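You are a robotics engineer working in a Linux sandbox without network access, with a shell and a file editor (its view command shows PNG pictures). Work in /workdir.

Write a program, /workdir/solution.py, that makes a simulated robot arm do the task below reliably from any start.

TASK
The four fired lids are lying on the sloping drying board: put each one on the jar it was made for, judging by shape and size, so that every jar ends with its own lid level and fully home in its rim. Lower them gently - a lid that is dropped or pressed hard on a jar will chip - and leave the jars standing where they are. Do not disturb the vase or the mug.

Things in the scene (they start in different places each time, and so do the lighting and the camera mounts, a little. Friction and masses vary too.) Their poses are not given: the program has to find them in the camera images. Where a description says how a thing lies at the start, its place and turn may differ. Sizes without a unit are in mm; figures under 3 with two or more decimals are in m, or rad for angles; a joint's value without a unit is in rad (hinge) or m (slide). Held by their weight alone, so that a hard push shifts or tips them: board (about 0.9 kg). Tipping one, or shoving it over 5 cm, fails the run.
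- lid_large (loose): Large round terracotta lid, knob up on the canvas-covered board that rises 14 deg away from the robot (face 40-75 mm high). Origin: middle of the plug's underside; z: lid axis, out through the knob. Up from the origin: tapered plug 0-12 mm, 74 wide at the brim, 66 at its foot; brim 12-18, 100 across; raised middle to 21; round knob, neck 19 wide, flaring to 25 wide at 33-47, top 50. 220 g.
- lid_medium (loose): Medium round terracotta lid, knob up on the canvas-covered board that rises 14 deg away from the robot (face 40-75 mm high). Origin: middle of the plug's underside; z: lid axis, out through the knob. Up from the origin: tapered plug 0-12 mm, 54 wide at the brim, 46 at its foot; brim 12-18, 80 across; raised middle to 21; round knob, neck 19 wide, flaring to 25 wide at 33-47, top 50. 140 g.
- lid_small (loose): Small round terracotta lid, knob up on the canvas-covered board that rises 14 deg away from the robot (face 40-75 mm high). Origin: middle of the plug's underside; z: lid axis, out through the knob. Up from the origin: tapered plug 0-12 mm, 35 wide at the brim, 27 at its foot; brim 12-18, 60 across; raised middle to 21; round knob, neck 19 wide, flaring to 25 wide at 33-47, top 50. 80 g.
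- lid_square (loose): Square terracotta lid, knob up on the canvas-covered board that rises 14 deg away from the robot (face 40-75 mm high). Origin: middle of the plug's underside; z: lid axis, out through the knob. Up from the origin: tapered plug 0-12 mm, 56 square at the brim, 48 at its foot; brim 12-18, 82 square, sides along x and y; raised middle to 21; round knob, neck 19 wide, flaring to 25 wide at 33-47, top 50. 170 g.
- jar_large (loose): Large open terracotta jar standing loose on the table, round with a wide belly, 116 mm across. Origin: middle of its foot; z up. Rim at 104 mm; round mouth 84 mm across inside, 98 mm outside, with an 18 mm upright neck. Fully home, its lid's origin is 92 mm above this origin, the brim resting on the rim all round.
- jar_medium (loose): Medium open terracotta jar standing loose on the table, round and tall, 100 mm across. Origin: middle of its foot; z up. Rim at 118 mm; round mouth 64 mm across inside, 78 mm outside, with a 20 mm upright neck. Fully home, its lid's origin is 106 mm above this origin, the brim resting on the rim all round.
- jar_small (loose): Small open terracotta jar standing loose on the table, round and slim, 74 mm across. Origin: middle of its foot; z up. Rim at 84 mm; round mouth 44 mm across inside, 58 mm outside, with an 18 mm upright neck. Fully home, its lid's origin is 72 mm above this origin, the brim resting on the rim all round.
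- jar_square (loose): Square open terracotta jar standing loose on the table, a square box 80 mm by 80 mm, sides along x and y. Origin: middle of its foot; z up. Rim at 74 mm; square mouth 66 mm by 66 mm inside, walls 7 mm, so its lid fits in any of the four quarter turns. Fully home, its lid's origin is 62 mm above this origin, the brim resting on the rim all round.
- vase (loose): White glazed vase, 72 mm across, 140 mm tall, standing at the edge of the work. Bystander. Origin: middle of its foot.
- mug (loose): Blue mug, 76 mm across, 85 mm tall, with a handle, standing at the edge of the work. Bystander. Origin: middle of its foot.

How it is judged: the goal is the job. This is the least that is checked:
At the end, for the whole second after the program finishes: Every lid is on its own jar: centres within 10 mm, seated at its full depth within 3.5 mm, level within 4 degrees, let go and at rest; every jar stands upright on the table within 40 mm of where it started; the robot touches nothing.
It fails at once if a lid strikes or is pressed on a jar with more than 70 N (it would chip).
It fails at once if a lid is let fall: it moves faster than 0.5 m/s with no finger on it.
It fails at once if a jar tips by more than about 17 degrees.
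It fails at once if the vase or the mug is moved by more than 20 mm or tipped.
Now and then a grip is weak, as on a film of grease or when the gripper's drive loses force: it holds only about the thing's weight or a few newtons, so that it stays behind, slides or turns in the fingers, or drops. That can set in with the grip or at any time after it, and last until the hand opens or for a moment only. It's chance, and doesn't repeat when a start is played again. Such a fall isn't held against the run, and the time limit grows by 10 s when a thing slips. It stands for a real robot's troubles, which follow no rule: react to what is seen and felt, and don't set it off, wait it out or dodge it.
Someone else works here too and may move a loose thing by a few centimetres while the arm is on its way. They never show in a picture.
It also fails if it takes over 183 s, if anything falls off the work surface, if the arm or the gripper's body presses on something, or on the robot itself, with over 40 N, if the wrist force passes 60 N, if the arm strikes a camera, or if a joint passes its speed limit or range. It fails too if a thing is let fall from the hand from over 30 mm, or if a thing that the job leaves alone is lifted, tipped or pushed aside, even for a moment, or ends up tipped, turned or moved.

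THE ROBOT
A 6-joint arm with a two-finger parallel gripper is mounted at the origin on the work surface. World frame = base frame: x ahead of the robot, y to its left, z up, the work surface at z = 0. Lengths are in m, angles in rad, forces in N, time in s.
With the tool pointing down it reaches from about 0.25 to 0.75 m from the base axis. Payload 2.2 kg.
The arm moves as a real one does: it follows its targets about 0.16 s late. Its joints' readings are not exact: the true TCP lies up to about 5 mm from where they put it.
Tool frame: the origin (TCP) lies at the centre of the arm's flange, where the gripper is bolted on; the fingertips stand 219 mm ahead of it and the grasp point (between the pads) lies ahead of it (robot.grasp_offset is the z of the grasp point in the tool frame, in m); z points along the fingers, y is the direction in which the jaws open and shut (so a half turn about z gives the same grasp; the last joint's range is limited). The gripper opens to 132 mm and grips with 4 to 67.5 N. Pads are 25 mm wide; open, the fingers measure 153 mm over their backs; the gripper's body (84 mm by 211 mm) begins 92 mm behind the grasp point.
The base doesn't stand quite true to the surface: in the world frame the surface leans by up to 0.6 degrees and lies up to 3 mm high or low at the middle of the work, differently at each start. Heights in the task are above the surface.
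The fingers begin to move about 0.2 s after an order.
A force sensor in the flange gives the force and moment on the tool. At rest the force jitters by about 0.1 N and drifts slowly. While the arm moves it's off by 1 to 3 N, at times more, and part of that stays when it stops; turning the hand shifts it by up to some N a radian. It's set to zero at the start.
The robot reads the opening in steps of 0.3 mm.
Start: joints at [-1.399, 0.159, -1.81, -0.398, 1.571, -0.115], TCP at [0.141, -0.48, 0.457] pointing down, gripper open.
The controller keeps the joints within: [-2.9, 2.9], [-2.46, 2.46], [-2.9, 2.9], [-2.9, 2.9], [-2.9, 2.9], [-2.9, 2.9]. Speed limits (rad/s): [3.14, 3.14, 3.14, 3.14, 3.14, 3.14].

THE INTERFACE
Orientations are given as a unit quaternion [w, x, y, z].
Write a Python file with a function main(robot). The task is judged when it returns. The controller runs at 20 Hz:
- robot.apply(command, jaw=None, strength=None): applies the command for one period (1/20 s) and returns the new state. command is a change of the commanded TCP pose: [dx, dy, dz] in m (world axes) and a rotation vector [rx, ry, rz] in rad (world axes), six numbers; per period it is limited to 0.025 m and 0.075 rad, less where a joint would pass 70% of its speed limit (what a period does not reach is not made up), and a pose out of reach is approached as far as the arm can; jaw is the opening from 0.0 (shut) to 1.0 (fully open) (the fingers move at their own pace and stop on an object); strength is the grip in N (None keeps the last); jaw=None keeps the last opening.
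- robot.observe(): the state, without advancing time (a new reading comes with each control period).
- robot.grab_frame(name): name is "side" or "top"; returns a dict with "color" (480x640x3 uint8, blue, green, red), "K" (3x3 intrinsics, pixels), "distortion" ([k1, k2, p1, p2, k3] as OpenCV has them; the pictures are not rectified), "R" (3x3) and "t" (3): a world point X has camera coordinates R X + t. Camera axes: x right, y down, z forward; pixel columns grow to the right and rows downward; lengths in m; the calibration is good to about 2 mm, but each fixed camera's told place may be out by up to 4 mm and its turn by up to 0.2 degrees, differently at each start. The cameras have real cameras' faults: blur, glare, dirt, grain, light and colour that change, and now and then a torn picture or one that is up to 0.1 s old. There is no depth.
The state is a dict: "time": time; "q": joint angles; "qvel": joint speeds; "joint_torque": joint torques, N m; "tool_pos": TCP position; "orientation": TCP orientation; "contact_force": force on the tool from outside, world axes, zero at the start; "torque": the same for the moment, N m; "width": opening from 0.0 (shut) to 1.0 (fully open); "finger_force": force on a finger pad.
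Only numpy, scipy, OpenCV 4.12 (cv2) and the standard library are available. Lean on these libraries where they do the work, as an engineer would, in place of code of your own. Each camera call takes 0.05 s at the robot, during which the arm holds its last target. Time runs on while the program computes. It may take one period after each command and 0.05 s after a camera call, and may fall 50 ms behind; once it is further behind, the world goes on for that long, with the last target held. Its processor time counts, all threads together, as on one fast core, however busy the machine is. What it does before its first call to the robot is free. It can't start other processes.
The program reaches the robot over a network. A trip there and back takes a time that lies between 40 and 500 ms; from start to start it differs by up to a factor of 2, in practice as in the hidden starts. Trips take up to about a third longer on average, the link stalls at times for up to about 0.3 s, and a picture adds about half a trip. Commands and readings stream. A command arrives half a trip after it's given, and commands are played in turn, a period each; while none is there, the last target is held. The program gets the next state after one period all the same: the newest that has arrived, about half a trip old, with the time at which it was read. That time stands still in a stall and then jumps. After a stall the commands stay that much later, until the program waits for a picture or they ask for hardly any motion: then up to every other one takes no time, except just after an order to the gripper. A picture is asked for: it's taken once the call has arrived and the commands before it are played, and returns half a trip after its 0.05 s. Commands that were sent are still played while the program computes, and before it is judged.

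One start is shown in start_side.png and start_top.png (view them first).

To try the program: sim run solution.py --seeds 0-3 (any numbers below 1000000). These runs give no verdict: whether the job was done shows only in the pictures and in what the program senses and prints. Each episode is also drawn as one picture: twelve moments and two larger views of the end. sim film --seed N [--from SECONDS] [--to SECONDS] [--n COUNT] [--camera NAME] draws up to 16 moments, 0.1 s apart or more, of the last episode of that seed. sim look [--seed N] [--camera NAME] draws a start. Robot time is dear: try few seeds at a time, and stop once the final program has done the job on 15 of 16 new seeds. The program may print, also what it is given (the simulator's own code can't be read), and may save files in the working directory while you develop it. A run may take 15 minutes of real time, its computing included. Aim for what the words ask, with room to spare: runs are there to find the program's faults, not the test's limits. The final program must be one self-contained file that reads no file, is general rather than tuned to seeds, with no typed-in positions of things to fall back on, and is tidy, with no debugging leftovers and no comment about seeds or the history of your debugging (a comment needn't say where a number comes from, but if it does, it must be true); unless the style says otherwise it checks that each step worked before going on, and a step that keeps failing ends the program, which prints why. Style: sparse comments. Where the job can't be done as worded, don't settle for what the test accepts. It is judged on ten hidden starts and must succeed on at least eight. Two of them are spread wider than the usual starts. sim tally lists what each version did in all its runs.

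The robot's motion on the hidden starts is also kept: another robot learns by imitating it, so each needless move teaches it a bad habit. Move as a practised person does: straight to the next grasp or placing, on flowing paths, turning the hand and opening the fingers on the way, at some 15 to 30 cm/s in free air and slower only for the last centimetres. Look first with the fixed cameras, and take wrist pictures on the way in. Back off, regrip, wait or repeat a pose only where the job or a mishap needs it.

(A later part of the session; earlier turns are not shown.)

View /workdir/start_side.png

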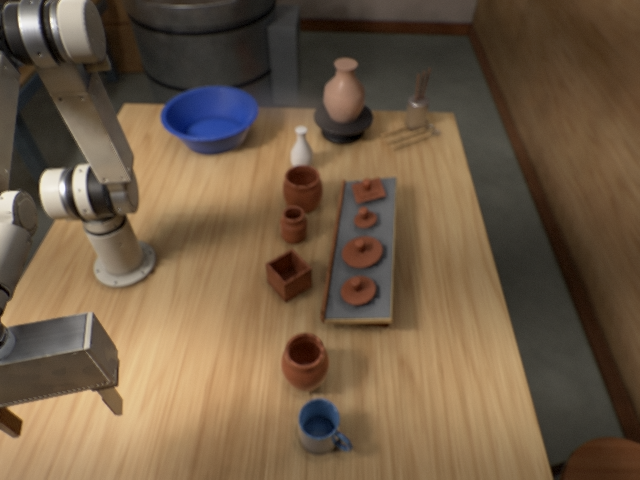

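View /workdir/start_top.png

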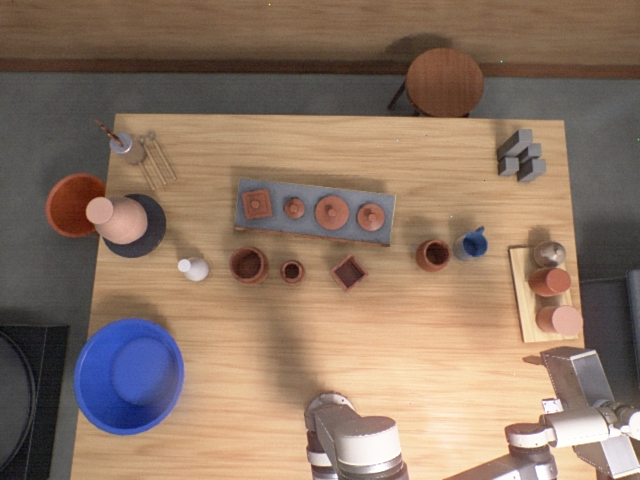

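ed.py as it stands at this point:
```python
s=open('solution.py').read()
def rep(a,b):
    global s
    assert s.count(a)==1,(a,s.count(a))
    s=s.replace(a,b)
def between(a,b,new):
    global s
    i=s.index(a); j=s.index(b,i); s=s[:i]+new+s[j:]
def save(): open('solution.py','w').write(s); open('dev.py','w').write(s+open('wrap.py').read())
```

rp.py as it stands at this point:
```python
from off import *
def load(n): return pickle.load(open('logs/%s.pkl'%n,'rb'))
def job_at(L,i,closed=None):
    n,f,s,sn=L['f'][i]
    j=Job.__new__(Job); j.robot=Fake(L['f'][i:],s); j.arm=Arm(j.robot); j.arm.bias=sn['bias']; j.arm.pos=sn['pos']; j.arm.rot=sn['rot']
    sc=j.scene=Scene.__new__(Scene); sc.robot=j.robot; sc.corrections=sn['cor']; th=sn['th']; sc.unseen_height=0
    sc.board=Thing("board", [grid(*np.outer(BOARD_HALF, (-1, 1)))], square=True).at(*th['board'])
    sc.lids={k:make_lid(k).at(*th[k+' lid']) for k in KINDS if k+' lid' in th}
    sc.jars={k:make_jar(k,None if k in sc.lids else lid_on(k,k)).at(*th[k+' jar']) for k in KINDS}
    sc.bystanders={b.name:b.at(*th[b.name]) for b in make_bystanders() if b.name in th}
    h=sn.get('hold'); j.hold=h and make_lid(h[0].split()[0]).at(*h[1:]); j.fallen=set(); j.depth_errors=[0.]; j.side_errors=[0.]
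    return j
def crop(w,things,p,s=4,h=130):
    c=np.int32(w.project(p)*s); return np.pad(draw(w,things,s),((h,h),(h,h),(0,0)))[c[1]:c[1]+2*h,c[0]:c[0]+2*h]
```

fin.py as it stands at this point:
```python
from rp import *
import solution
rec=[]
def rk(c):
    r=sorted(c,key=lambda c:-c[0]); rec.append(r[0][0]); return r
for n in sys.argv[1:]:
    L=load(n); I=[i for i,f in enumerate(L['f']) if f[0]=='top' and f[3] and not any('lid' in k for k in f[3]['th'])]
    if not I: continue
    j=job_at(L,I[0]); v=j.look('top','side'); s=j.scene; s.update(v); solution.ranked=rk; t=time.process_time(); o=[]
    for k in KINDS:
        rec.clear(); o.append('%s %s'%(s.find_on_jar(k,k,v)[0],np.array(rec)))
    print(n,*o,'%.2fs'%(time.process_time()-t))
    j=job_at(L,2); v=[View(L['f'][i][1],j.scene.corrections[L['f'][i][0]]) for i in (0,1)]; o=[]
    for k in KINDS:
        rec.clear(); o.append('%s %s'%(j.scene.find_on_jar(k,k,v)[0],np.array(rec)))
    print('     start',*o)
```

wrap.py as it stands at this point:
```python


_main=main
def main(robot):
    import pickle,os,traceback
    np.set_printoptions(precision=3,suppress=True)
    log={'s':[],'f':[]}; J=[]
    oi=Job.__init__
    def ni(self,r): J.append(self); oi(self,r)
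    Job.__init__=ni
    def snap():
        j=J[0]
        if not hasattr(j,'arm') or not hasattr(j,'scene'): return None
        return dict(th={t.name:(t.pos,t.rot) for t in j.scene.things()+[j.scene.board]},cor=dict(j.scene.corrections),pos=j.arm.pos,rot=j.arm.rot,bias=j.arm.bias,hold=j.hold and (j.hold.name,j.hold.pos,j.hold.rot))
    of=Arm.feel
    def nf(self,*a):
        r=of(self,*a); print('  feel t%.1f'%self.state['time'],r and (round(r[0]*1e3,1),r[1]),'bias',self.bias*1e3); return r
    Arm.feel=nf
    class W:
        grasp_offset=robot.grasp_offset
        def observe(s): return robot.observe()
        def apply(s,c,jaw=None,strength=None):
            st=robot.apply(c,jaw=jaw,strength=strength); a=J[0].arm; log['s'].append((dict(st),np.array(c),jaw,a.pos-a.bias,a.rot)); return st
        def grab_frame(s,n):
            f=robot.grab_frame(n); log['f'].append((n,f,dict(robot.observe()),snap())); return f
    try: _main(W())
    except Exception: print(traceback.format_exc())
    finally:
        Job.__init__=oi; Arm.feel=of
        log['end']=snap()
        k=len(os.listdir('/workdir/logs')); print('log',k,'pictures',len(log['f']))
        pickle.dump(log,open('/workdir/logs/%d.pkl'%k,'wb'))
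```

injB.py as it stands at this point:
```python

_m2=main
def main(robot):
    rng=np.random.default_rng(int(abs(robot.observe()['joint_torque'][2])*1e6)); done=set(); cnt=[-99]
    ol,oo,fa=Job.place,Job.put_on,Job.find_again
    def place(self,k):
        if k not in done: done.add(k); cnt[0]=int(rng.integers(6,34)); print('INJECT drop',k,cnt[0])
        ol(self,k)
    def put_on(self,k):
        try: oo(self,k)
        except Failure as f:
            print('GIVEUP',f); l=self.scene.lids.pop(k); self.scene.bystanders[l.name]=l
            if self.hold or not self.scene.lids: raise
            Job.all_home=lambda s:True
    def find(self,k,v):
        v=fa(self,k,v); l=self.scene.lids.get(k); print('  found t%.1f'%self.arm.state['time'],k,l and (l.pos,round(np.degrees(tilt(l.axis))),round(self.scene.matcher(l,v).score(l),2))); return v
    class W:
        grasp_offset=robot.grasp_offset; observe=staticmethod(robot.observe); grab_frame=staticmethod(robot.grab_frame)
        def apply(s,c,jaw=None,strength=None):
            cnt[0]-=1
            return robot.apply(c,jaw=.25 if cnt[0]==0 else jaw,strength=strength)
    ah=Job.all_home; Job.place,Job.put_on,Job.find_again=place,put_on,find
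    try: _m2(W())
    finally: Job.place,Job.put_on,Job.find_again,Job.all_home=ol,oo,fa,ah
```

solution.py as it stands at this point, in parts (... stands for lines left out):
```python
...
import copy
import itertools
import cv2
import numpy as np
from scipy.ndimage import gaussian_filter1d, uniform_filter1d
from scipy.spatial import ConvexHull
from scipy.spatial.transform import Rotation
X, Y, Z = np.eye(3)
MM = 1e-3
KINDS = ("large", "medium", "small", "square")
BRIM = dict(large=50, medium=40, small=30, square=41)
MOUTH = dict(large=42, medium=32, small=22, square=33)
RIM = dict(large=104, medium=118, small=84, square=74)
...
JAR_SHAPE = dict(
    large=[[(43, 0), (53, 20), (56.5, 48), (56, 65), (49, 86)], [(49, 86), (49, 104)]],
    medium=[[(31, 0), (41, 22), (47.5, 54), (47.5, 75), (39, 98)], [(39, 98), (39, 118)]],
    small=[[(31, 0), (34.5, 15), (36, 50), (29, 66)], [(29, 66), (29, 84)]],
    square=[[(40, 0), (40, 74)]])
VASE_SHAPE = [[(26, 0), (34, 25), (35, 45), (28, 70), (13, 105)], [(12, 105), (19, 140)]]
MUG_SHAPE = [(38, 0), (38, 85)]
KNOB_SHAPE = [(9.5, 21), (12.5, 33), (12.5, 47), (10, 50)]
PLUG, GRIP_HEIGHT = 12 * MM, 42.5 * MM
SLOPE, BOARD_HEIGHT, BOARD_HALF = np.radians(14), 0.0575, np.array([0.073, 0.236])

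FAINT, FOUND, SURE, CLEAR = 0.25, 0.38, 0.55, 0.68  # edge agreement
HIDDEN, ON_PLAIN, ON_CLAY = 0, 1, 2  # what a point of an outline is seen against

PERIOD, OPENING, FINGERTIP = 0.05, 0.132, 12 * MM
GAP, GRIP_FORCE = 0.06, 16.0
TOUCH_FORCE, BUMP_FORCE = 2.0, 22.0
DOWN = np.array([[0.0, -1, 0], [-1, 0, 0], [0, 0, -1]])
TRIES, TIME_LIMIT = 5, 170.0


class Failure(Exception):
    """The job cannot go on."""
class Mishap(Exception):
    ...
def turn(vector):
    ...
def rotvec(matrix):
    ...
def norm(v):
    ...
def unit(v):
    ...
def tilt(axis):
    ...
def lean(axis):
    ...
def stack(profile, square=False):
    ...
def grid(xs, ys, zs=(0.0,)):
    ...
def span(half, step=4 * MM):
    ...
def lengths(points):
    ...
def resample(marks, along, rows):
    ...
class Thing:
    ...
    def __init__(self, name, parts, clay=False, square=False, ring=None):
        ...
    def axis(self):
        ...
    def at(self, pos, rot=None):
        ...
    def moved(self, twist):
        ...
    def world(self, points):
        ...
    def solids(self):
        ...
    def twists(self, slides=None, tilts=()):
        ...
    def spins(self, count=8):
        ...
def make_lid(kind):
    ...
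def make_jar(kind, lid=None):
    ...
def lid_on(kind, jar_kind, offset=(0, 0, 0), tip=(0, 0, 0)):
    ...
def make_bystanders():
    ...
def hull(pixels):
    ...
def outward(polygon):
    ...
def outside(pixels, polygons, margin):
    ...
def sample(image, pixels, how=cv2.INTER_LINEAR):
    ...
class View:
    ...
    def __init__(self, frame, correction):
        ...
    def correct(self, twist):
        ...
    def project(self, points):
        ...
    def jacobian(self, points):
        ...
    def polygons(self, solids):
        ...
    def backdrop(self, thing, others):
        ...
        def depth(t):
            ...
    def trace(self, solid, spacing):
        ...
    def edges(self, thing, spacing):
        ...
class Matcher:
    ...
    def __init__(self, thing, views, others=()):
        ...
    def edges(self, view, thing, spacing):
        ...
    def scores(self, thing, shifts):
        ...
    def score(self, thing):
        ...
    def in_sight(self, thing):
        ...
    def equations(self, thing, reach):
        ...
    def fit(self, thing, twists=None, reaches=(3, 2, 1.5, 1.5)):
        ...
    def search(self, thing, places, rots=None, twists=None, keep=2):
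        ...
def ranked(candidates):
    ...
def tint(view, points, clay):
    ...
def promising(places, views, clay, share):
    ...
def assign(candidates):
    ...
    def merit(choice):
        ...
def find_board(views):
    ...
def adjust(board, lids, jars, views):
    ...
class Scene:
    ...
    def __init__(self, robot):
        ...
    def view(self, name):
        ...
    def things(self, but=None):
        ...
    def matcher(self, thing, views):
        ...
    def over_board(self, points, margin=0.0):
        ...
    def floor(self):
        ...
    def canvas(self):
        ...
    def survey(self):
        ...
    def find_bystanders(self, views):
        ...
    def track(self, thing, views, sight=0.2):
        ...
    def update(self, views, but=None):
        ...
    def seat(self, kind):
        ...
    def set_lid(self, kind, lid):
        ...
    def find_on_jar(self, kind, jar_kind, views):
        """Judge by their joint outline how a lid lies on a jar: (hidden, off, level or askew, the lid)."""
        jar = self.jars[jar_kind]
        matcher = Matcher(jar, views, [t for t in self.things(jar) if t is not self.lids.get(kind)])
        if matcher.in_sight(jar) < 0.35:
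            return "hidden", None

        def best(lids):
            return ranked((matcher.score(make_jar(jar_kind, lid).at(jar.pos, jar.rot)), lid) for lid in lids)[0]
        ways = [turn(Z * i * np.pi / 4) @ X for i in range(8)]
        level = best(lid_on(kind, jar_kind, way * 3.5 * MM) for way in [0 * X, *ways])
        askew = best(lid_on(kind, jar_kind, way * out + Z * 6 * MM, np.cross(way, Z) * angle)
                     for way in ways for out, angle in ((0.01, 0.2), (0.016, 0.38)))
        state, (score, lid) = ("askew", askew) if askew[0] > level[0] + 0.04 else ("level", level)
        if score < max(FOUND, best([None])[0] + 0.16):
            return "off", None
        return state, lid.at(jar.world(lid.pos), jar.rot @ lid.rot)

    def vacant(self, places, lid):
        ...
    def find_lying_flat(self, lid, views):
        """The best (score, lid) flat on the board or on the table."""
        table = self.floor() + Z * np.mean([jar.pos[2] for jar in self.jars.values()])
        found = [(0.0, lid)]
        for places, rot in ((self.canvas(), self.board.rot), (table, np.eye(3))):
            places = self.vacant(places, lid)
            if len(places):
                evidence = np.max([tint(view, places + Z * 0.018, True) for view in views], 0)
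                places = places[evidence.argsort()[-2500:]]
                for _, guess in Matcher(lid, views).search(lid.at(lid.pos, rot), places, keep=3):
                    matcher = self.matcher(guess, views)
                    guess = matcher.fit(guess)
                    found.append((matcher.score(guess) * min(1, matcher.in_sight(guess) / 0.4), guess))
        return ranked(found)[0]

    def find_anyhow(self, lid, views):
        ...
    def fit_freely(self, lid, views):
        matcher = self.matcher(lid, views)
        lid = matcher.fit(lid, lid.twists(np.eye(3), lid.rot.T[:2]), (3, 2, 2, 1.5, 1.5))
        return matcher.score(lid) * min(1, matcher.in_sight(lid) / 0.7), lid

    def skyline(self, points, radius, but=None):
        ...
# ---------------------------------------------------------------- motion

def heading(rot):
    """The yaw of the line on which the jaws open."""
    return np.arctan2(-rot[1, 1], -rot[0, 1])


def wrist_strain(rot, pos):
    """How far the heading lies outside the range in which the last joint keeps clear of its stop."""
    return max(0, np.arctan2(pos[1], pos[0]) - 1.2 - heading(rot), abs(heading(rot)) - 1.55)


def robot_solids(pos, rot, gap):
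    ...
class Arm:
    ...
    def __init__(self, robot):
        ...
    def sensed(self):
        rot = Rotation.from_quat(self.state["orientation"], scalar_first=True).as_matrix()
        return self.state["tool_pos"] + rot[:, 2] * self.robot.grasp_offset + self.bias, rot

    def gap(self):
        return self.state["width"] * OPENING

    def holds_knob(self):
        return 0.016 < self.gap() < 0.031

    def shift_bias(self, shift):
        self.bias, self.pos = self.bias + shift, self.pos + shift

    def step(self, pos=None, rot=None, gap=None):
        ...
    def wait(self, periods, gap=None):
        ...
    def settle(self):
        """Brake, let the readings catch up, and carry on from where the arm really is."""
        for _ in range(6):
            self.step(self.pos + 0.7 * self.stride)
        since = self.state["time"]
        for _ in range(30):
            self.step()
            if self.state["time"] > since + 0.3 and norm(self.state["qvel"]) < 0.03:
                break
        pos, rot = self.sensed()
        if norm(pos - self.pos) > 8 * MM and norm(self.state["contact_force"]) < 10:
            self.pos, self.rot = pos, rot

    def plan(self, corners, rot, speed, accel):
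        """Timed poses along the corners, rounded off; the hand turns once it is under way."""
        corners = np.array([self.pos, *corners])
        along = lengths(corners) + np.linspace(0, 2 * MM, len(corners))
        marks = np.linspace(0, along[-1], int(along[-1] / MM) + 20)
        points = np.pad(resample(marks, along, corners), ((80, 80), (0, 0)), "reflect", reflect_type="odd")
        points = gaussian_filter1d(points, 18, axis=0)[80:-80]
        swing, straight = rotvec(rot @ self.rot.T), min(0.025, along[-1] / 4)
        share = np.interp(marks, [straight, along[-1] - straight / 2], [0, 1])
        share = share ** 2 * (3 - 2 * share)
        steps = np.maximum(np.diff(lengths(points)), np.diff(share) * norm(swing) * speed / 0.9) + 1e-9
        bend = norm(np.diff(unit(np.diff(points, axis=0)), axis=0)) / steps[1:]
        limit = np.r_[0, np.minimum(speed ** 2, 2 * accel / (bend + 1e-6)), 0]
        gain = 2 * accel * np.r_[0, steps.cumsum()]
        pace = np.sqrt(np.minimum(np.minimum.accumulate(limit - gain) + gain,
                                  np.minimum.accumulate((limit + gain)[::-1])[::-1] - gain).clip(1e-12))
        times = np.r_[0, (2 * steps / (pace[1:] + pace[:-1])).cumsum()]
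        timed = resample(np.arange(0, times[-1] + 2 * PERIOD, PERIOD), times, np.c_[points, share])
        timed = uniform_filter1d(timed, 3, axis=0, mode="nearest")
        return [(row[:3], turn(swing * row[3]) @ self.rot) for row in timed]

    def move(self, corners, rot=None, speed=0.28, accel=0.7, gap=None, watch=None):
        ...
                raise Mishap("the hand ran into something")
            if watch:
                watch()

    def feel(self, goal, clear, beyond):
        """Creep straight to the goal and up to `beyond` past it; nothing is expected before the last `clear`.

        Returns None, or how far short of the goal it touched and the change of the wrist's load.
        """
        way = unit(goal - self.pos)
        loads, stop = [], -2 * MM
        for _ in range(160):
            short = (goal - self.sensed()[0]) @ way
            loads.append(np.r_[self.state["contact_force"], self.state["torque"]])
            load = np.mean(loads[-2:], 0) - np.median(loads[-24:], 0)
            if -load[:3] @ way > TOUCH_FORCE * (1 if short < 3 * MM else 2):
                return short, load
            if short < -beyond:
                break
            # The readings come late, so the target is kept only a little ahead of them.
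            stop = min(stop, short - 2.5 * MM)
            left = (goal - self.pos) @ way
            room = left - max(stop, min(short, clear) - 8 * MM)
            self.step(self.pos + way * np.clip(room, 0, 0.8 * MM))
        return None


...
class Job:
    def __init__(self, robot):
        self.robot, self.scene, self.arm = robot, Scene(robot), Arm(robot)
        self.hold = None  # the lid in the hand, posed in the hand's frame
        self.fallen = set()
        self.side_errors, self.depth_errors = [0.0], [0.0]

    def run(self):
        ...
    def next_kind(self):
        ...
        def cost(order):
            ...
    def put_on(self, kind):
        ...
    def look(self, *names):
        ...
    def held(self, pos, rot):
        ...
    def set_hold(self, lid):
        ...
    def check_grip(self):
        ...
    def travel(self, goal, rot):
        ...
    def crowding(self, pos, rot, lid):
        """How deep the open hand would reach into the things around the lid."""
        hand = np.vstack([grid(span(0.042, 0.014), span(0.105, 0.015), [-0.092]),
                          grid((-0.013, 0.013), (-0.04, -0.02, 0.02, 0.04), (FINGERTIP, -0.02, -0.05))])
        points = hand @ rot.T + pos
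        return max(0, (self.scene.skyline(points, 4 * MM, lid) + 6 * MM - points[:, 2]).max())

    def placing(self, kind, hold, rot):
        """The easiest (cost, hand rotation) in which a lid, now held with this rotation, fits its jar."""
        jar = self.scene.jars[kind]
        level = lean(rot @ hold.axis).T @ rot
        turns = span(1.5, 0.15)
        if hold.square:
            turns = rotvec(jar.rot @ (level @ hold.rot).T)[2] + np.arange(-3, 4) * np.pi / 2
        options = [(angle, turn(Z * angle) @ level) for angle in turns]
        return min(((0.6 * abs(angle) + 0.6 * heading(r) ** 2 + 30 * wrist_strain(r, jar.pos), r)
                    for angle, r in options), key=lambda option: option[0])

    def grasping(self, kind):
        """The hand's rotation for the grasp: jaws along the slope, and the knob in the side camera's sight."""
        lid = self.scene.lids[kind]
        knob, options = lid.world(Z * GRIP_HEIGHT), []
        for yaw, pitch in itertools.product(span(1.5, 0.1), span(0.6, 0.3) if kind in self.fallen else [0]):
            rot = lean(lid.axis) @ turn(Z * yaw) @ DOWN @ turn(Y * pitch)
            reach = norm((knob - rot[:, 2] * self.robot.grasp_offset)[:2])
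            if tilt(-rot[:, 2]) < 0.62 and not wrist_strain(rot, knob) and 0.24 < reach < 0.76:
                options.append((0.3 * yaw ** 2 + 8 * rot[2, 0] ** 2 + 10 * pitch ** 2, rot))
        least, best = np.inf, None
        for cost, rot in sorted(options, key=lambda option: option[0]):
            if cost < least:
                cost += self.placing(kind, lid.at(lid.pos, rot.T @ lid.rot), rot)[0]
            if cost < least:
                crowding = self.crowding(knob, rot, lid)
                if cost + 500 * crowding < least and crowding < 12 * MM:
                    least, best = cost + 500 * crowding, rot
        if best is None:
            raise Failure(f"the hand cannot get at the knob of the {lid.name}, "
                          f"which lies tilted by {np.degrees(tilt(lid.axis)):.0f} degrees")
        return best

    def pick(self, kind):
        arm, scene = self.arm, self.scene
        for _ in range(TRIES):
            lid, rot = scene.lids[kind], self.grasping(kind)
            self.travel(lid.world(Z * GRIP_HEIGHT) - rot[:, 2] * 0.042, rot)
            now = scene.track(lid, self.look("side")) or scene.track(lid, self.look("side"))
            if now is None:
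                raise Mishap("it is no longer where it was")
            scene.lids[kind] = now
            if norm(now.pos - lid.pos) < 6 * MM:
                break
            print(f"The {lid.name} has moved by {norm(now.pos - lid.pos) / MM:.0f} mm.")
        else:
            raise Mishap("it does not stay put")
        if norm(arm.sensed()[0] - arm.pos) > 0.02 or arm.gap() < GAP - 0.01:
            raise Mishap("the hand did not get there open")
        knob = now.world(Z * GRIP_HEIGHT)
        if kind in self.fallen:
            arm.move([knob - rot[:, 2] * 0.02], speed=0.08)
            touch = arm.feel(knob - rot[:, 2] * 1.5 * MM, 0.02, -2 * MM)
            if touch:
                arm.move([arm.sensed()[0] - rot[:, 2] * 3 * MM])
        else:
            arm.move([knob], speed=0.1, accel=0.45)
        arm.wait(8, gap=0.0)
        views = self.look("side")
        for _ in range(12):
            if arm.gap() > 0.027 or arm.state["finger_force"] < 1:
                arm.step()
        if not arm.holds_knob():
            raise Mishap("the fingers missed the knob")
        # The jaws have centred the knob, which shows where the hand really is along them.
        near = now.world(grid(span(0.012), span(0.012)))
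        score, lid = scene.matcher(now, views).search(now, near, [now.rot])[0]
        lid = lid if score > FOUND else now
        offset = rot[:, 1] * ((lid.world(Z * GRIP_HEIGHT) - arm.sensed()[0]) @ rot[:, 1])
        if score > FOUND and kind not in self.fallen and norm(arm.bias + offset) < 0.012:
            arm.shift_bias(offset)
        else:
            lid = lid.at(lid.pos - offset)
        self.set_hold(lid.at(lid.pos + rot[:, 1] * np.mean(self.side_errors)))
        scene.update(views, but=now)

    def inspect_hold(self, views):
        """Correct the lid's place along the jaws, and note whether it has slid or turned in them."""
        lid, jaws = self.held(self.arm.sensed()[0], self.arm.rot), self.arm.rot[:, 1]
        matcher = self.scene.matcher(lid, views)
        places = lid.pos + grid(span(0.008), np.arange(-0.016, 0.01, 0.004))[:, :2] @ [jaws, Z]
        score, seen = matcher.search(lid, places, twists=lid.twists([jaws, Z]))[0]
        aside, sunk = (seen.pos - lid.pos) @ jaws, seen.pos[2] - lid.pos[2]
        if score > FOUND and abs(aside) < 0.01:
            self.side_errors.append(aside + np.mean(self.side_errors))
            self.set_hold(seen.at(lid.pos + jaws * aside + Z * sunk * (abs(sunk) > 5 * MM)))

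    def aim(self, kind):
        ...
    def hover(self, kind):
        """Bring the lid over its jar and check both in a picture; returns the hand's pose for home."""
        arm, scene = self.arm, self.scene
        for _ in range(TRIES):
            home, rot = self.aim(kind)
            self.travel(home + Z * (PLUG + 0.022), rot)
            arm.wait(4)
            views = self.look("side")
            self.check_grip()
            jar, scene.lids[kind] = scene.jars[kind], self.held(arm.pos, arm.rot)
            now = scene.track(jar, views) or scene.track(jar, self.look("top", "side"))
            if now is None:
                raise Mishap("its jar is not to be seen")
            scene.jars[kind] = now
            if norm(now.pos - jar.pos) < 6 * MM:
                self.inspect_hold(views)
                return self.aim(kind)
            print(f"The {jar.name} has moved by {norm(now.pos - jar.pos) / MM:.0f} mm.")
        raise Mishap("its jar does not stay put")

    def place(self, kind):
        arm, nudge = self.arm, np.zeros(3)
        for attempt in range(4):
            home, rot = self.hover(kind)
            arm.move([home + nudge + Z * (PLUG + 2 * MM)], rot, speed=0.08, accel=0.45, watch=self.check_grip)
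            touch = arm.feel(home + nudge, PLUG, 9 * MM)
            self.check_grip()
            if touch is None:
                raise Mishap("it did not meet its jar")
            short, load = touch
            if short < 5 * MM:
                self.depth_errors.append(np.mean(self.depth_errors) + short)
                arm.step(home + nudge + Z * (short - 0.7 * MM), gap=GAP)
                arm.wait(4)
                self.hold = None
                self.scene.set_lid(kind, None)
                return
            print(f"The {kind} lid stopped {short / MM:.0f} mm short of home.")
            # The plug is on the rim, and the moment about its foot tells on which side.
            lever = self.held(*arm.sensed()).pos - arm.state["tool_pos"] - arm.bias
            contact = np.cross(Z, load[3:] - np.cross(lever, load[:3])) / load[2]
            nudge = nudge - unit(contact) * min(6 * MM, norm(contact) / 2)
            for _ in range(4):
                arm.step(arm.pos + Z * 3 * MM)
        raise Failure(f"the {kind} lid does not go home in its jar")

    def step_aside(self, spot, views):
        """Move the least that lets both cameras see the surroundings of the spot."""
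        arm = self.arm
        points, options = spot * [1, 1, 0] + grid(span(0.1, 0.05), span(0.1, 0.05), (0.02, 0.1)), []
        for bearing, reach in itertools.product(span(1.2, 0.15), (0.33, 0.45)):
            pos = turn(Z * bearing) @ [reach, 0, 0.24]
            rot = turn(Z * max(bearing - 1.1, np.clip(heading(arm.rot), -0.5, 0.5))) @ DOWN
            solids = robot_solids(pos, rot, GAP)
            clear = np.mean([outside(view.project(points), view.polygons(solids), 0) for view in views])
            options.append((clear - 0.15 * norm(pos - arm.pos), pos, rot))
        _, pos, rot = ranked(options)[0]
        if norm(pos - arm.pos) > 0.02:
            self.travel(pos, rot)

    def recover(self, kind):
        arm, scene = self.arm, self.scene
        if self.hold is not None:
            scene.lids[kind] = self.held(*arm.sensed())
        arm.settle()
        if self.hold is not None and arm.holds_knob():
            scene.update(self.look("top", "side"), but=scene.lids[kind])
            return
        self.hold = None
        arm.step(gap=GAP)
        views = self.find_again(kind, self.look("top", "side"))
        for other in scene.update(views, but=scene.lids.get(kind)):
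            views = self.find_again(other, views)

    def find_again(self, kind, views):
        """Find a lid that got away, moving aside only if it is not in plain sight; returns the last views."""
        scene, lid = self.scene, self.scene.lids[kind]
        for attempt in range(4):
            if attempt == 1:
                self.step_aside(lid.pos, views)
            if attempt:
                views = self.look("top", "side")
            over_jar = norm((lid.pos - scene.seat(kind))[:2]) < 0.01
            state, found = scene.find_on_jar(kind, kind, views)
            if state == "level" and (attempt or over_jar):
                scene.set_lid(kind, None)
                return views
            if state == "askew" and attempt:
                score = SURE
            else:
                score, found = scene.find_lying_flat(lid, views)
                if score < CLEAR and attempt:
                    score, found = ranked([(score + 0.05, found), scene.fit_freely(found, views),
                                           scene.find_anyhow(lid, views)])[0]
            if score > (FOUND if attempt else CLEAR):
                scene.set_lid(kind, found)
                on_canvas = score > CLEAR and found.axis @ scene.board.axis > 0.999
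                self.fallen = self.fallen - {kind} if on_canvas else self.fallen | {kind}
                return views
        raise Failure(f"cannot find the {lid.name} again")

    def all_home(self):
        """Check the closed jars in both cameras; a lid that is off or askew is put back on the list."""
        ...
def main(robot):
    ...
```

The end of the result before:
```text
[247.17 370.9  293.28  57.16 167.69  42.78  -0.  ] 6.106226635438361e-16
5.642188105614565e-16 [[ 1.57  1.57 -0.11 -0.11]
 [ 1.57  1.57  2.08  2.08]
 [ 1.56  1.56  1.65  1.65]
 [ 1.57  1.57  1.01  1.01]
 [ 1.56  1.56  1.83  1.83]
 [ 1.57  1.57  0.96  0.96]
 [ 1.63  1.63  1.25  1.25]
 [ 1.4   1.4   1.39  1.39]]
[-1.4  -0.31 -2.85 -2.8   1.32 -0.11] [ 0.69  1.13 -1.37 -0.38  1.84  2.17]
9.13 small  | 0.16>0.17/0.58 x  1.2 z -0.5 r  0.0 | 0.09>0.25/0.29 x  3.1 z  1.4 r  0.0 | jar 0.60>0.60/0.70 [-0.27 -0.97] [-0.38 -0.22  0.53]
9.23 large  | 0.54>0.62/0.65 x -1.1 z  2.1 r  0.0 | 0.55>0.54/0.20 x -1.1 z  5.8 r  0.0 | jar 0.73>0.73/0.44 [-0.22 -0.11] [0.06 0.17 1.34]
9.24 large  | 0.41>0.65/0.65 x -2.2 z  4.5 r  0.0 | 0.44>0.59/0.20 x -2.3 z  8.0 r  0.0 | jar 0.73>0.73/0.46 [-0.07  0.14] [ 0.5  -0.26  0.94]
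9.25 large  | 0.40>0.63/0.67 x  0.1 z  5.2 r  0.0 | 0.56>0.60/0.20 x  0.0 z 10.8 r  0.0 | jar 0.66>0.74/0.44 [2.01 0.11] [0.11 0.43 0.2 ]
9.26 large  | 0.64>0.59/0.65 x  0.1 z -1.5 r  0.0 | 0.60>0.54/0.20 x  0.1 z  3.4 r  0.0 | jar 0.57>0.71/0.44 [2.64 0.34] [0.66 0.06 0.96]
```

```bash
cd /workdir; python3 - <<'E'
from ed import *
rep("GAP, GRIP_FORCE =","SHOULDER, UPPER_ARM, FOREARM, SIDE_STEP, WRIST, HAND = 0.2472, 0.3709, 0.2933, 0.0572, 0.1677, 0.2499\nGAP, GRIP_FORCE =")
between("def wrist_strain","class Arm",'''def posture(pos, rot):
    """The joint angles for a pose of the grasp point, and the places of shoulder, elbow and both wrist ends."""
    head = pos - rot[:, 2] * HAND
    q1 = np.arctan2(head[1], head[0]) - np.arcsin(SIDE_STEP / max(norm(head[:2]), SIDE_STEP))
    out, across = np.array([[np.cos(q1), np.sin(q1), 0], [-np.sin(q1), np.cos(q1), 0]])
    pitch = np.arctan2(-rot[2, 2], rot[:, 2] @ out)
    link = out * np.sin(pitch) + Z * np.cos(pitch)
    wrist = head - link * WRIST
    reach, rise = wrist @ out, wrist[2] - SHOULDER
    fold = (reach ** 2 + rise ** 2 - UPPER_ARM ** 2 - FOREARM ** 2) / (2 * UPPER_ARM * FOREARM)
    q3 = -np.arccos(np.clip(fold, -1, 1))
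    q2 = np.arctan2(reach, rise) + np.arctan2(FOREARM * np.sin(q3), UPPER_ARM + FOREARM * np.cos(q3))
    q5, q6 = np.arccos(-across @ rot[:, 2]), np.arctan2(-link @ rot[:, 1], link @ rot[:, 0])
    elbow = Z * SHOULDER + UPPER_ARM * (out * np.sin(q2) + Z * np.cos(q2))
    return np.array([q1, q2, q3, pitch - q2 + q3, q5, q6]), [Z * SHOULDER, elbow, wrist, head]


def strain(pos, rot):
    """0 for an easy pose, 1 or more for one too near a joint's stop, a straight elbow or a reversed hand."""
    q = posture(pos, rot)[0]
    return max(0, abs(q).max() - 2.6, q[2] + 0.45, abs(heading(rot)) - 1.35) / 0.2


def robot_solids(pos, rot, gap):
    """Rough convex pieces of the robot, for what it hides."""
    parts = [grid((-0.039, 0.039), (-0.108, 0.108), (-0.2, -0.106))]
    parts += [grid((-0.015, 0.015), side * (gap / 2 + np.array([-MM, 0.013])), (-0.11, 0.012)) for side in (-1, 1)]
    joints = posture(pos, rot)[1]
    links = [np.vstack([stack([(r, -0.7 * r), (r, 0.7 * r)]) + end for end in ends])
             for r, *ends in zip((130, 85, 55), joints, joints[1:])]
    return [part @ rot.T + pos for part in parts] + links


''')
between("        swing, straight =","        bend =",'''        swing, quarter = rotvec(rot @ self.rot.T), along[-1] / 4
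        share = np.interp(marks, [min(along[1], 2 * quarter), max(along[-2], 3 * quarter)], [0, 1])
        share = share ** 2 * (3 - 2 * share)
        some = np.linspace(0, len(marks) - 1, 20).astype(int)
        angles = np.array([posture(points[i], turn(swing * share[i]) @ self.rot)[0] for i in some])
        joint_steps = abs(np.diff(resample(marks, marks[some], angles), axis=0)).max(1)
        turn_times = np.maximum(np.diff(share) * norm(swing) / HAND_RATE, joint_steps / JOINT_RATE)
        steps = np.maximum(np.diff(lengths(points)), turn_times * speed) + 1e-9
''')
rep("the hand turns once it is under way.","the hand turns between the first and the last leg.")
rep("TOUCH_FORCE, BUMP_FORCE =","HAND_RATE, JOINT_RATE = 0.9, 1.4\nTOUCH_FORCE, BUMP_FORCE =")
rep('''        if norm(pos - self.pos) > 8 * MM and norm(self.state["contact_force"]) < 10:''','''        if norm(pos - self.pos) > 6 * MM:''')
rep('''    def holds_knob(self):''','''    def load(self):
        return np.r_[self.state["contact_force"], self.state["torque"]]

    def check_arrival(self):
        if norm(self.sensed()[0] - self.pos) > 0.015:
            raise Mishap("the hand did not get where it was sent")

    def holds_knob(self):''')
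rep("Returns None, or how far short of the goal it touched and the change of the wrist's load.","Returns how far short of the goal it touched (None if it did not), and the wrist's load before that.")
between("            loads.append(np.r_[self.state","            if short < -beyond",'''            loads.append(self.load())
            free = np.median(loads[-24:], 0)
            if (free - np.mean(loads[-2:], 0))[:3] @ way > TOUCH_FORCE * (1 if short < 3 * MM else 2.5):
                return short, free
''')
rep('''0.8 * MM))
        return None
''','''0.8 * MM))
        return None, free
''')
rep("30 * wrist_strain(r, jar.pos)","3 * strain(knob, r) ** 2")
rep('''        jar = self.scene.jars[kind]
        level =''','''        jar, knob = self.scene.jars[kind], self.scene.seat(kind) + Z * GRIP_HEIGHT
        level =''')
between("            reach = norm((knob","        least, best",'''            effort = strain(knob, rot)
            if tilt(-rot[:, 2]) < 0.7 and effort < 1:
                options.append((0.3 * yaw ** 2 + 8 * rot[2, 0] ** 2 + 10 * pitch ** 2 + 2 * effort, rot))
''')
rep("        points = hand @ rot.T + pos\n","        points = np.vstack([hand @ rot.T + pos, posture(pos, rot)[1][2] + stack([(70, -50)])[::4]])\n")
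between("    def pick(self","        arm.wait(8",'''    def approach(self, kind):
        """Bring the open hand over the knob, and follow the lid if it has been moved meanwhile."""
        scene = self.scene
        for _ in range(TRIES):
            lid, rot = scene.lids[kind], self.grasping(kind)
            self.travel(lid.world(Z * GRIP_HEIGHT) - rot[:, 2] * 0.04, rot)
            if kind in self.fallen:
                return
            now = scene.track(lid, self.look("side")) or scene.track(lid, self.look("side"))
            self.arm.check_arrival()
            if self.arm.gap() < GAP - 0.01:
                raise Mishap("the fingers did not open")
            if now is None:
                raise Mishap("it is no longer where it was")
            scene.lids[kind] = now
            if norm(now.pos - lid.pos) < 6 * MM:
                return
            print(f"The {lid.name} has moved by {norm(now.pos - lid.pos) / MM:.0f} mm.")
        raise Mishap("it does not stay put")

    def pick(self, kind):
        self.approach(kind)
        arm, scene, rot, lying = self.arm, self.scene, self.arm.rot, self.scene.lids[kind]
        knob, fallen = lying.world(Z * GRIP_HEIGHT), kind in self.fallen
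        if fallen:
            short, _ = arm.feel(knob, 0.04, -2 * MM)
            if short is not None:
                arm.move([knob - rot[:, 2] * (short + 3 * MM)], accel=3.0)
        else:
            arm.move([knob], speed=0.1, accel=0.45)
''')
between("        near = now.world","    def inspect_hold",'''        near = lying.world(grid(span(0.012), span(0.012)))
        score, lid = scene.matcher(lying, views).search(lying, near, [lying.rot])[0]
        lid = lid if score > (SURE if fallen else FOUND) else lying
        offset = rot[:, 1] * ((lid.world(Z * GRIP_HEIGHT) - arm.sensed()[0]) @ rot[:, 1])
        if score > FOUND and not fallen and norm(arm.bias + offset) < 0.012:
            arm.shift_bias(offset)
        else:
            lid = lid.at(lid.pos - offset)
        self.set_hold(lid.at(lid.pos + rot[:, 1] * np.mean(self.side_errors)))
        scene.update(views, but=lying)

''')
rep('''            self.check_grip()
            jar, scene''','''            self.check_grip()
            arm.check_arrival()
            jar, scene''')
between("    def place(self","    def step_aside",'''    def lift_off_rim(self, free):
        """Lift a plug that has landed on the rim; the moment about its foot tells which way the mouth is."""
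        arm, loads = self.arm, []
        lever = self.held(*arm.sensed()).pos - arm.state["tool_pos"] - arm.bias
        for _ in range(9):
            loads.append(arm.load() - free)
            arm.step(arm.pos + Z * 2 * MM)
        load = np.mean(sorted(loads, key=lambda load: load[2])[-3:], 0)
        if load[2] < 5:
            return np.zeros(3)
        contact = np.cross(Z, load[3:] - np.cross(lever, load[:3])) / load[2]
        return -unit(contact) * min(10 * MM, 0.7 * norm(contact))

    def place(self, kind):
        arm, nudge = self.arm, np.zeros(3)
        for tries_left in reversed(range(3)):
            home, rot = self.hover(kind)
            arm.move([home + nudge + Z * (PLUG + 3 * MM)], rot, speed=0.08, accel=0.45, watch=self.check_grip)
            short, free = arm.feel(home + nudge, PLUG, 7 * MM)
            self.check_grip()
            if short is None or short < 4 * MM or not tries_left:
                break
            print(f"The {kind} lid stopped {short / MM:.0f} mm short of home.")
            nudge = nudge + self.lift_off_rim(free)
        self.scene.lids[kind], self.hold = self.held(*arm.sensed()), None
        arm.step(np.r_[arm.pos[:2], arm.sensed()[0][2] - 0.7 * MM], gap=GAP)
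        arm.wait(4)
        if short is None or short >= 4 * MM:
            self.doubted.add(kind)
            raise Mishap("it was not felt to go home")
        self.depth_errors.append(np.mean(self.depth_errors) + max(short, -3 * MM))
        self.doubted.discard(kind)
        self.scene.set_lid(kind, None)

''')
rep("        self.fallen = set()\n","        self.fallen, self.doubted = set(), set()  # lids off the canvas, and lids let go short of home\n")
rep('''        arm.step(gap=GAP)
''','''        arm.wait(4, gap=GAP)
        headroom = arm.pos[2] - scene.skyline(arm.pos[None], 0.03, scene.lids[kind])[0]
        if headroom < 0.07:
            arm.move([arm.pos - arm.rot[:, 2] * min(0.08 - headroom, 0.06)])
''')
between("            over_jar =","        raise Failure(f\"cannot find the {lid.name}",'''            state, found = scene.find_on_jar(kind, kind, views)
            if state == "level" and kind not in self.doubted:
                scene.set_lid(kind, None)
                return views
            score, flat = scene.find_lying_flat(lid, views)
            on_canvas = flat.axis @ scene.board.axis > 0.999 and score > SURE + 0.05
            if score > CLEAR or (on_canvas and not attempt):
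                found = flat
            elif not attempt:
                continue
            elif found is None:
                perched = [scene.find_on_jar(kind, other, views)[1] for other in scene.lids if other != kind]
                score, found = ranked([(score + 0.05, flat), scene.fit_freely(flat, views),
                                       scene.find_anyhow(lid, views), *((SURE, p) for p in perched if p)])[0]
                if score < (SURE if attempt < 3 else FOUND):
                    continue
            scene.set_lid(kind, found)
            self.fallen = self.fallen - {kind} if on_canvas and found is flat else self.fallen | {kind}
            return views
''')
rep("(hidden, off, level or askew, the lid)","(hidden, off, level, unsure or askew, lid)")
between('        state, (score, lid) = ("askew"',"        if score < max(FOUND, best",'''        lead = level[0] - askew[0]
        state = "level" if lead > 0.01 else "unsure" if lead > -0.04 else "askew"
        score, lid = askew if state == "askew" else level
''')
rep("matcher.in_sight(guess) / 0.4","matcher.in_sight(guess) / 0.25")
rep("        return matcher.score(lid) * min(1, matcher.in_sight(lid) / 0.7), lid","        above_table = min(solid[:, 2].min() for solid in lid.solids()) > -0.012\n        return matcher.score(lid) * min(1, matcher.in_sight(lid) / 0.7) * above_table, lid")
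save()
E
sed -i "s/r and (round(r\[0\]\*1e3,1),r\[1\])/r[0] and round(float(r[0])*1e3,1)/" wrap.py; cat solution.py wrap.py > dev.py
python3 - <<'E'
from rp import *
e=[]
for s,*_ in load(13)['s'][::20]:
    M=Rotation.from_quat(s['orientation'],scalar_first=True).as_matrix(); e.append(abs(posture(s['tool_pos']+M[:,2]*.2071,M)[0]-s['q']).max())
print(max(e))
j=job_at(load(9),17); v=j.look('top','side'); s,l=j.scene.find_lying_flat(j.scene.lids['large'],v); print(s,l.pos,j.scene.matcher(l,v).in_sight(l))
t=time.process_time(); j.grasping('medium'); print(time.process_time()-t)
E
python3 fin.py 1 2 3 4 5 6 7 8 10 11 | grep -v start
sed -i 's/rng.integers(6,34)/rng.integers(9,28)/' injB.py
cat dev.py injA.py > devA.py; cat dev.py injB.py > devB.py; sim run devA.py --seeds 8-9; sim run devB.py --seeds 11-14
```

```text
0.00015263791275554883
0.7551832126314321 [0.69 0.18 0.06] 0.6521739130434783
0.005552111999999942
1 level [0.8  0.75 0.38] level [0.79 0.75 0.43] level [0.77 0.72 0.4 ] level [0.74 0.66 0.43] 0.36s
2 unsure [0.81 0.81 0.34] unsure [0.68 0.68 0.35] level [0.75 0.74 0.37] unsure [0.71 0.71 0.4 ] 0.33s
3 level [0.75 0.65 0.36] level [0.59 0.56 0.27] unsure [0.67 0.68 0.38] level [0.6  0.55 0.26] 0.34s
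4 level [0.83 0.75 0.43] level [0.8  0.75 0.48] level [0.83 0.74 0.47] level [0.73 0.68 0.43] 0.34s
5 unsure [0.85 0.85 0.41] level [0.82 0.81 0.43] hidden [] level [0.79 0.75 0.41] 0.25s
6 level [0.86 0.82 0.36] level [0.85 0.81 0.43] level [0.86 0.83 0.47] level [0.77 0.71 0.37] 0.34s
7 level [0.87 0.76 0.44] level [0.83 0.79 0.47] level [0.9  0.87 0.43] level [0.79 0.68 0.43] 0.35s
8 level [0.72 0.64 0.34] unsure [0.66 0.66 0.43] level [0.72 0.69 0.4 ] level [0.65 0.55 0.37] 0.31s
10 unsure [0.85 0.84 0.38] level [0.85 0.83 0.43] unsure [0.77 0.77 0.47] hidden [] 0.28s
11 unsure [0.89 0.9  0.42] level [0.79 0.74 0.4 ] level [0.82 0.8  0.38] unsure [0.48 0.5  0.21] 0.36s
seed 8: ran (88.05 s, 8.43 s of it while the program computed)
  peaks (forces smoothed over 0.04 s; joint_speed as a share of its limit): {'wrist_N': 15.62, 'joint_speed': 0.3}
  printed:
    The square lid has moved by 36 mm.
    The square jar has moved by 23 mm.
    INJECT aim square [-4.098  7.468  0.   ] jar err [-0.352  1.028  0.   ]
      feel t13.8 1.1 bias [-2.981 -0.019 -0.726]
    The large lid has moved by 44 mm.
    19.6 s, large lid: it slipped out of the fingers
    The large jar has moved by 23 mm.
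    INJECT aim large [-7.035 -6.106  0.   ] jar err [-0.331  0.399  0.   ]
      feel t30.0 10.3 bias [-3.014 -0.015 -0.734]
    The large lid stopped 10 mm short of home.
      feel t34.1 -2.2 bias [-3.014 -0.015 -0.734]
    The small lid has moved by 40 mm.
    The small jar has moved by 35 mm.
    INJECT aim small [ -4.043 -11.248   0.   ] jar err [0.204 0.145 0.   ]
      feel t44.7 9.4 bias [-2.404 -0.075 -0.582]
    The small lid stopped 9 mm short of home.
      feel t47.9 7.7 bias [-2.404 -0.075 -0.582]
    The small lid stopped 8 mm short of home.
      feel t51.2 5.9 bias [-2.404 -0.075 -0.582]
    51.5 s, small lid: it was not felt to go home
      feel t61.9 None bias [-2.404 -0.075 -0.582]
    63.4 s, small lid: the fingers missed the knob
      feel t73.4 None bias [-2.404 -0.075 -0.582]
    74.9 s, small lid: the fingers missed the knob
    Stopped: the hand cannot get at the knob of the small lid, which lies tilted by 40 degrees
    log 15 pictures 42
seed 9: ran (59.93 s, 16.99 s of it while the program computed)
  peaks (forces smoothed over 0.04 s; joint_speed as a share of its limit): {'wrist_N': 18.93, 'joint_speed': 0.44}
  printed:
    The square lid has moved by 29 mm.
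    The square jar has moved by 25 mm.
    INJECT aim square [11.461  4.3    0.   ] jar err [0.015 1.472 0.   ]
      feel t12.1 9.1 bias [-1.337 -0.002 -0.333]
    The square lid stopped 9 mm short of home.
      feel t15.1 8.8 bias [-1.337 -0.002 -0.333]
    The square lid stopped 9 mm short of home.
      feel t18.0 10.0 bias [-1.337 -0.002 -0.333]
    18.3 s, square lid: it was not felt to go home
      feel t28.1 None bias [-1.337 -0.002 -0.333]
      feel t32.1 16.5 bias [-1.337 -0.002 -0.333]
    The square lid stopped 16 mm short of home.
      feel t35.2 16.2 bias [-1.337 -0.002 -0.333]
    The square lid stopped 16 mm short of home.
      feel t38.5 16.0 bias [-1.337 -0.002 -0.333]
    38.7 s, square lid: it was not felt to go home
    Stopped: cannot find the square lid again
    log 14 pictures 31
seed 8 drawn, picture: /workdir/pics/film_28_8.png
seed 9 drawn, picture: /workdir/pics/film_28_9.png
2 run
seed 11: ran (62.84 s, 11.28 s of it while the program computed)
  peaks (forces smoothed over 0.04 s; joint_speed as a share of its limit): {'wrist_N': 7.8, 'joint_speed': 0.27}
  printed:
    INJECT drop small 15
    7.6 s, small lid: it slipped out of the fingers
      found t11.6 small (array([ 0.436, -0.026,  0.035]), 125, np.float64(0.67))
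    GIVEUP the hand cannot get at the knob of the small lid, which lies tilted by 125 degrees
    INJECT drop large 14
    18.0 s, large lid: it slipped out of the fingers
      found t22.1 large (array([0.579, 0.07 , 0.013]), 25, np.float64(0.65))
    GIVEUP the hand cannot get at the knob of the large lid, which lies tilted by 25 degrees
    INJECT drop square 24
    29.8 s, square lid: it slipped out of the fingers
      found t34.1 square (array([ 0.416, -0.131,  0.037]), 134, np.float64(0.81))
    GIVEUP the hand cannot get at the knob of the square lid, which lies tilted by 134 degrees
    INJECT drop medium 22
    42.2 s, medium lid: it slipped out of the fingers
      found t46.3 medium (array([ 0.499, -0.027, -0.003]), 1, np.float64(0.63))
      feel t53.1 None bias [-4.006  0.371 -0.966]
      feel t60.3 -4.6 bias [-4.006  0.371 -0.966]
    All four lids are on their jars.
    log 16 pictures 28
seed 12: ran (123.31 s, 20.68 s of it while the program computed)
  peaks (forces smoothed over 0.04 s; joint_speed as a share of its limit): {'wrist_N': 11.41, 'joint_speed': 0.34}
  printed:
    INJECT drop large 24
    10.0 s, large lid: it slipped out of the fingers
      found t12.1 large None
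    INJECT drop square 13
    17.3 s, square lid: it slipped out of the fingers
      found t19.4 square (array([ 0.463,  0.084, -0.   ]), 0, np.float64(0.83))
      feel t24.6 None bias [-4.166 -0.327 -0.999]
      feel t30.9 -0.5 bias [-4.166 -0.327 -0.999]
    INJECT drop small 10
    36.3 s, small lid: it slipped out of the fingers
      found t45.6 small (array([ 0.464,  0.03 , -0.   ]), 0, np.float64(0.37))
      feel t51.9 None bias [-3.869 -0.299 -0.927]
    53.4 s, small lid: the fingers missed the knob
      found t63.0 small (array([ 0.463,  0.03 , -0.   ]), 0, np.float64(0.38))
      feel t69.1 None bias [-3.869 -0.299 -0.927]
    70.6 s, small lid: the fingers missed the knob
      found t80.1 small (array([ 0.462,  0.03 , -0.   ]), 0, np.float64(0.36))
      feel t86.1 None bias [-3.869 -0.299 -0.927]
    87.6 s, small lid: the fingers missed the knob
      found t97.3 small (array([ 0.461,  0.03 , -0.   ]), 0, np.float64(0.37))
      feel t103.4 None bias [-3.869 -0.299 -0.927]
    104.9 s, small lid: the fingers missed the knob
    GIVEUP the small lid went wrong 5 times
    INJECT drop medium 10
    109.5 s, medium lid: it slipped out of the fingers
      found t111.5 medium (array([0.577, 0.027, 0.045]), 14, np.float64(0.86))
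      feel t120.7 -3.1 bias [-3.649 -0.279 -0.874]
    All four lids are on their jars.
    log 19 pictures 58
seed 13: ran (60.33 s, 5.12 s of it while the program computed)
  peaks (forces smoothed over 0.04 s; joint_speed as a share of its limit): {'wrist_N': 9.78, 'joint_speed': 0.44}
  printed:
    INJECT drop large 18
    8.5 s, large lid: it slipped out of the fingers
      found t13.1 large (array([ 0.476, -0.111,  0.098]), 22, np.float64(0.25))
      feel t17.9 None bias [-2.519  0.237 -0.616]
      feel t23.3 0.2 bias [-2.519  0.237 -0.616]
    INJECT drop square 13
    28.4 s, square lid: it slipped out of the fingers
      found t30.2 square (array([ 0.575, -0.13 ,  0.046]), 14, np.float64(0.76))
      feel t39.4 -0.5 bias [-3.19   0.608 -0.803]
    INJECT drop small 24
    45.7 s, small lid: it slipped out of the fingers
      found t47.7 small None
    INJECT drop medium 17
    52.6 s, medium lid: it slipped out of the fingers
      found t57.3 medium (array([0.543, 0.055, 0.041]), 125, np.float64(0.69))
    GIVEUP the hand cannot get at the knob of the medium lid, which lies tilted by 125 degrees
    Stopped: the hand cannot get at the knob of the medium lid, which lies tilted by 125 degrees
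    log 17 pictures 29
seed 14: ran (56.06 s, 9.86 s of it while the program computed)
  peaks (forces smoothed over 0.04 s; joint_speed as a share of its limit): {'wrist_N': 7.2, 'joint_speed': 0.44}
  printed:
    INJECT drop square 15
    7.5 s, square lid: it slipped out of the fingers
      found t11.8 square (array([ 0.51, -0.12,  0.04]), 134, np.float64(0.58))
    GIVEUP the hand cannot get at the knob of the square lid, which lies tilted by 134 degrees
    INJECT drop small 14
    21.3 s, small lid: it slipped out of the fingers
      found t25.6 small (array([ 0.529, -0.086,  0.009]), 45, np.float64(0.57))
    GIVEUP the hand cannot get at the knob of the small lid, which lies tilted by 45 degrees
    INJECT drop large 27
    32.7 s, large lid: it slipped out of the fingers
      found t37.0 large (array([0.416, 0.149, 0.091]), 0, np.float64(0.2))
      feel t41.7 None bias [-4.915 -1.179 -1.256]
      feel t46.0 -0.1 bias [-4.915 -1.179 -1.256]
    INJECT drop medium 27
    51.5 s, medium lid: it slipped out of the fingers
      found t53.5 medium None
    All four lids are on their jars.
    log 18 pictures 28
seed 11 drawn, picture: /workdir/pics/film_32_11.png
seed 12 drawn, picture: /workdir/pics/film_32_12.png
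seed 13 drawn, picture: /workdir/pics/film_32_13.png
seed 14 drawn, picture: /workdir/pics/film_32_14.png
4 run
```

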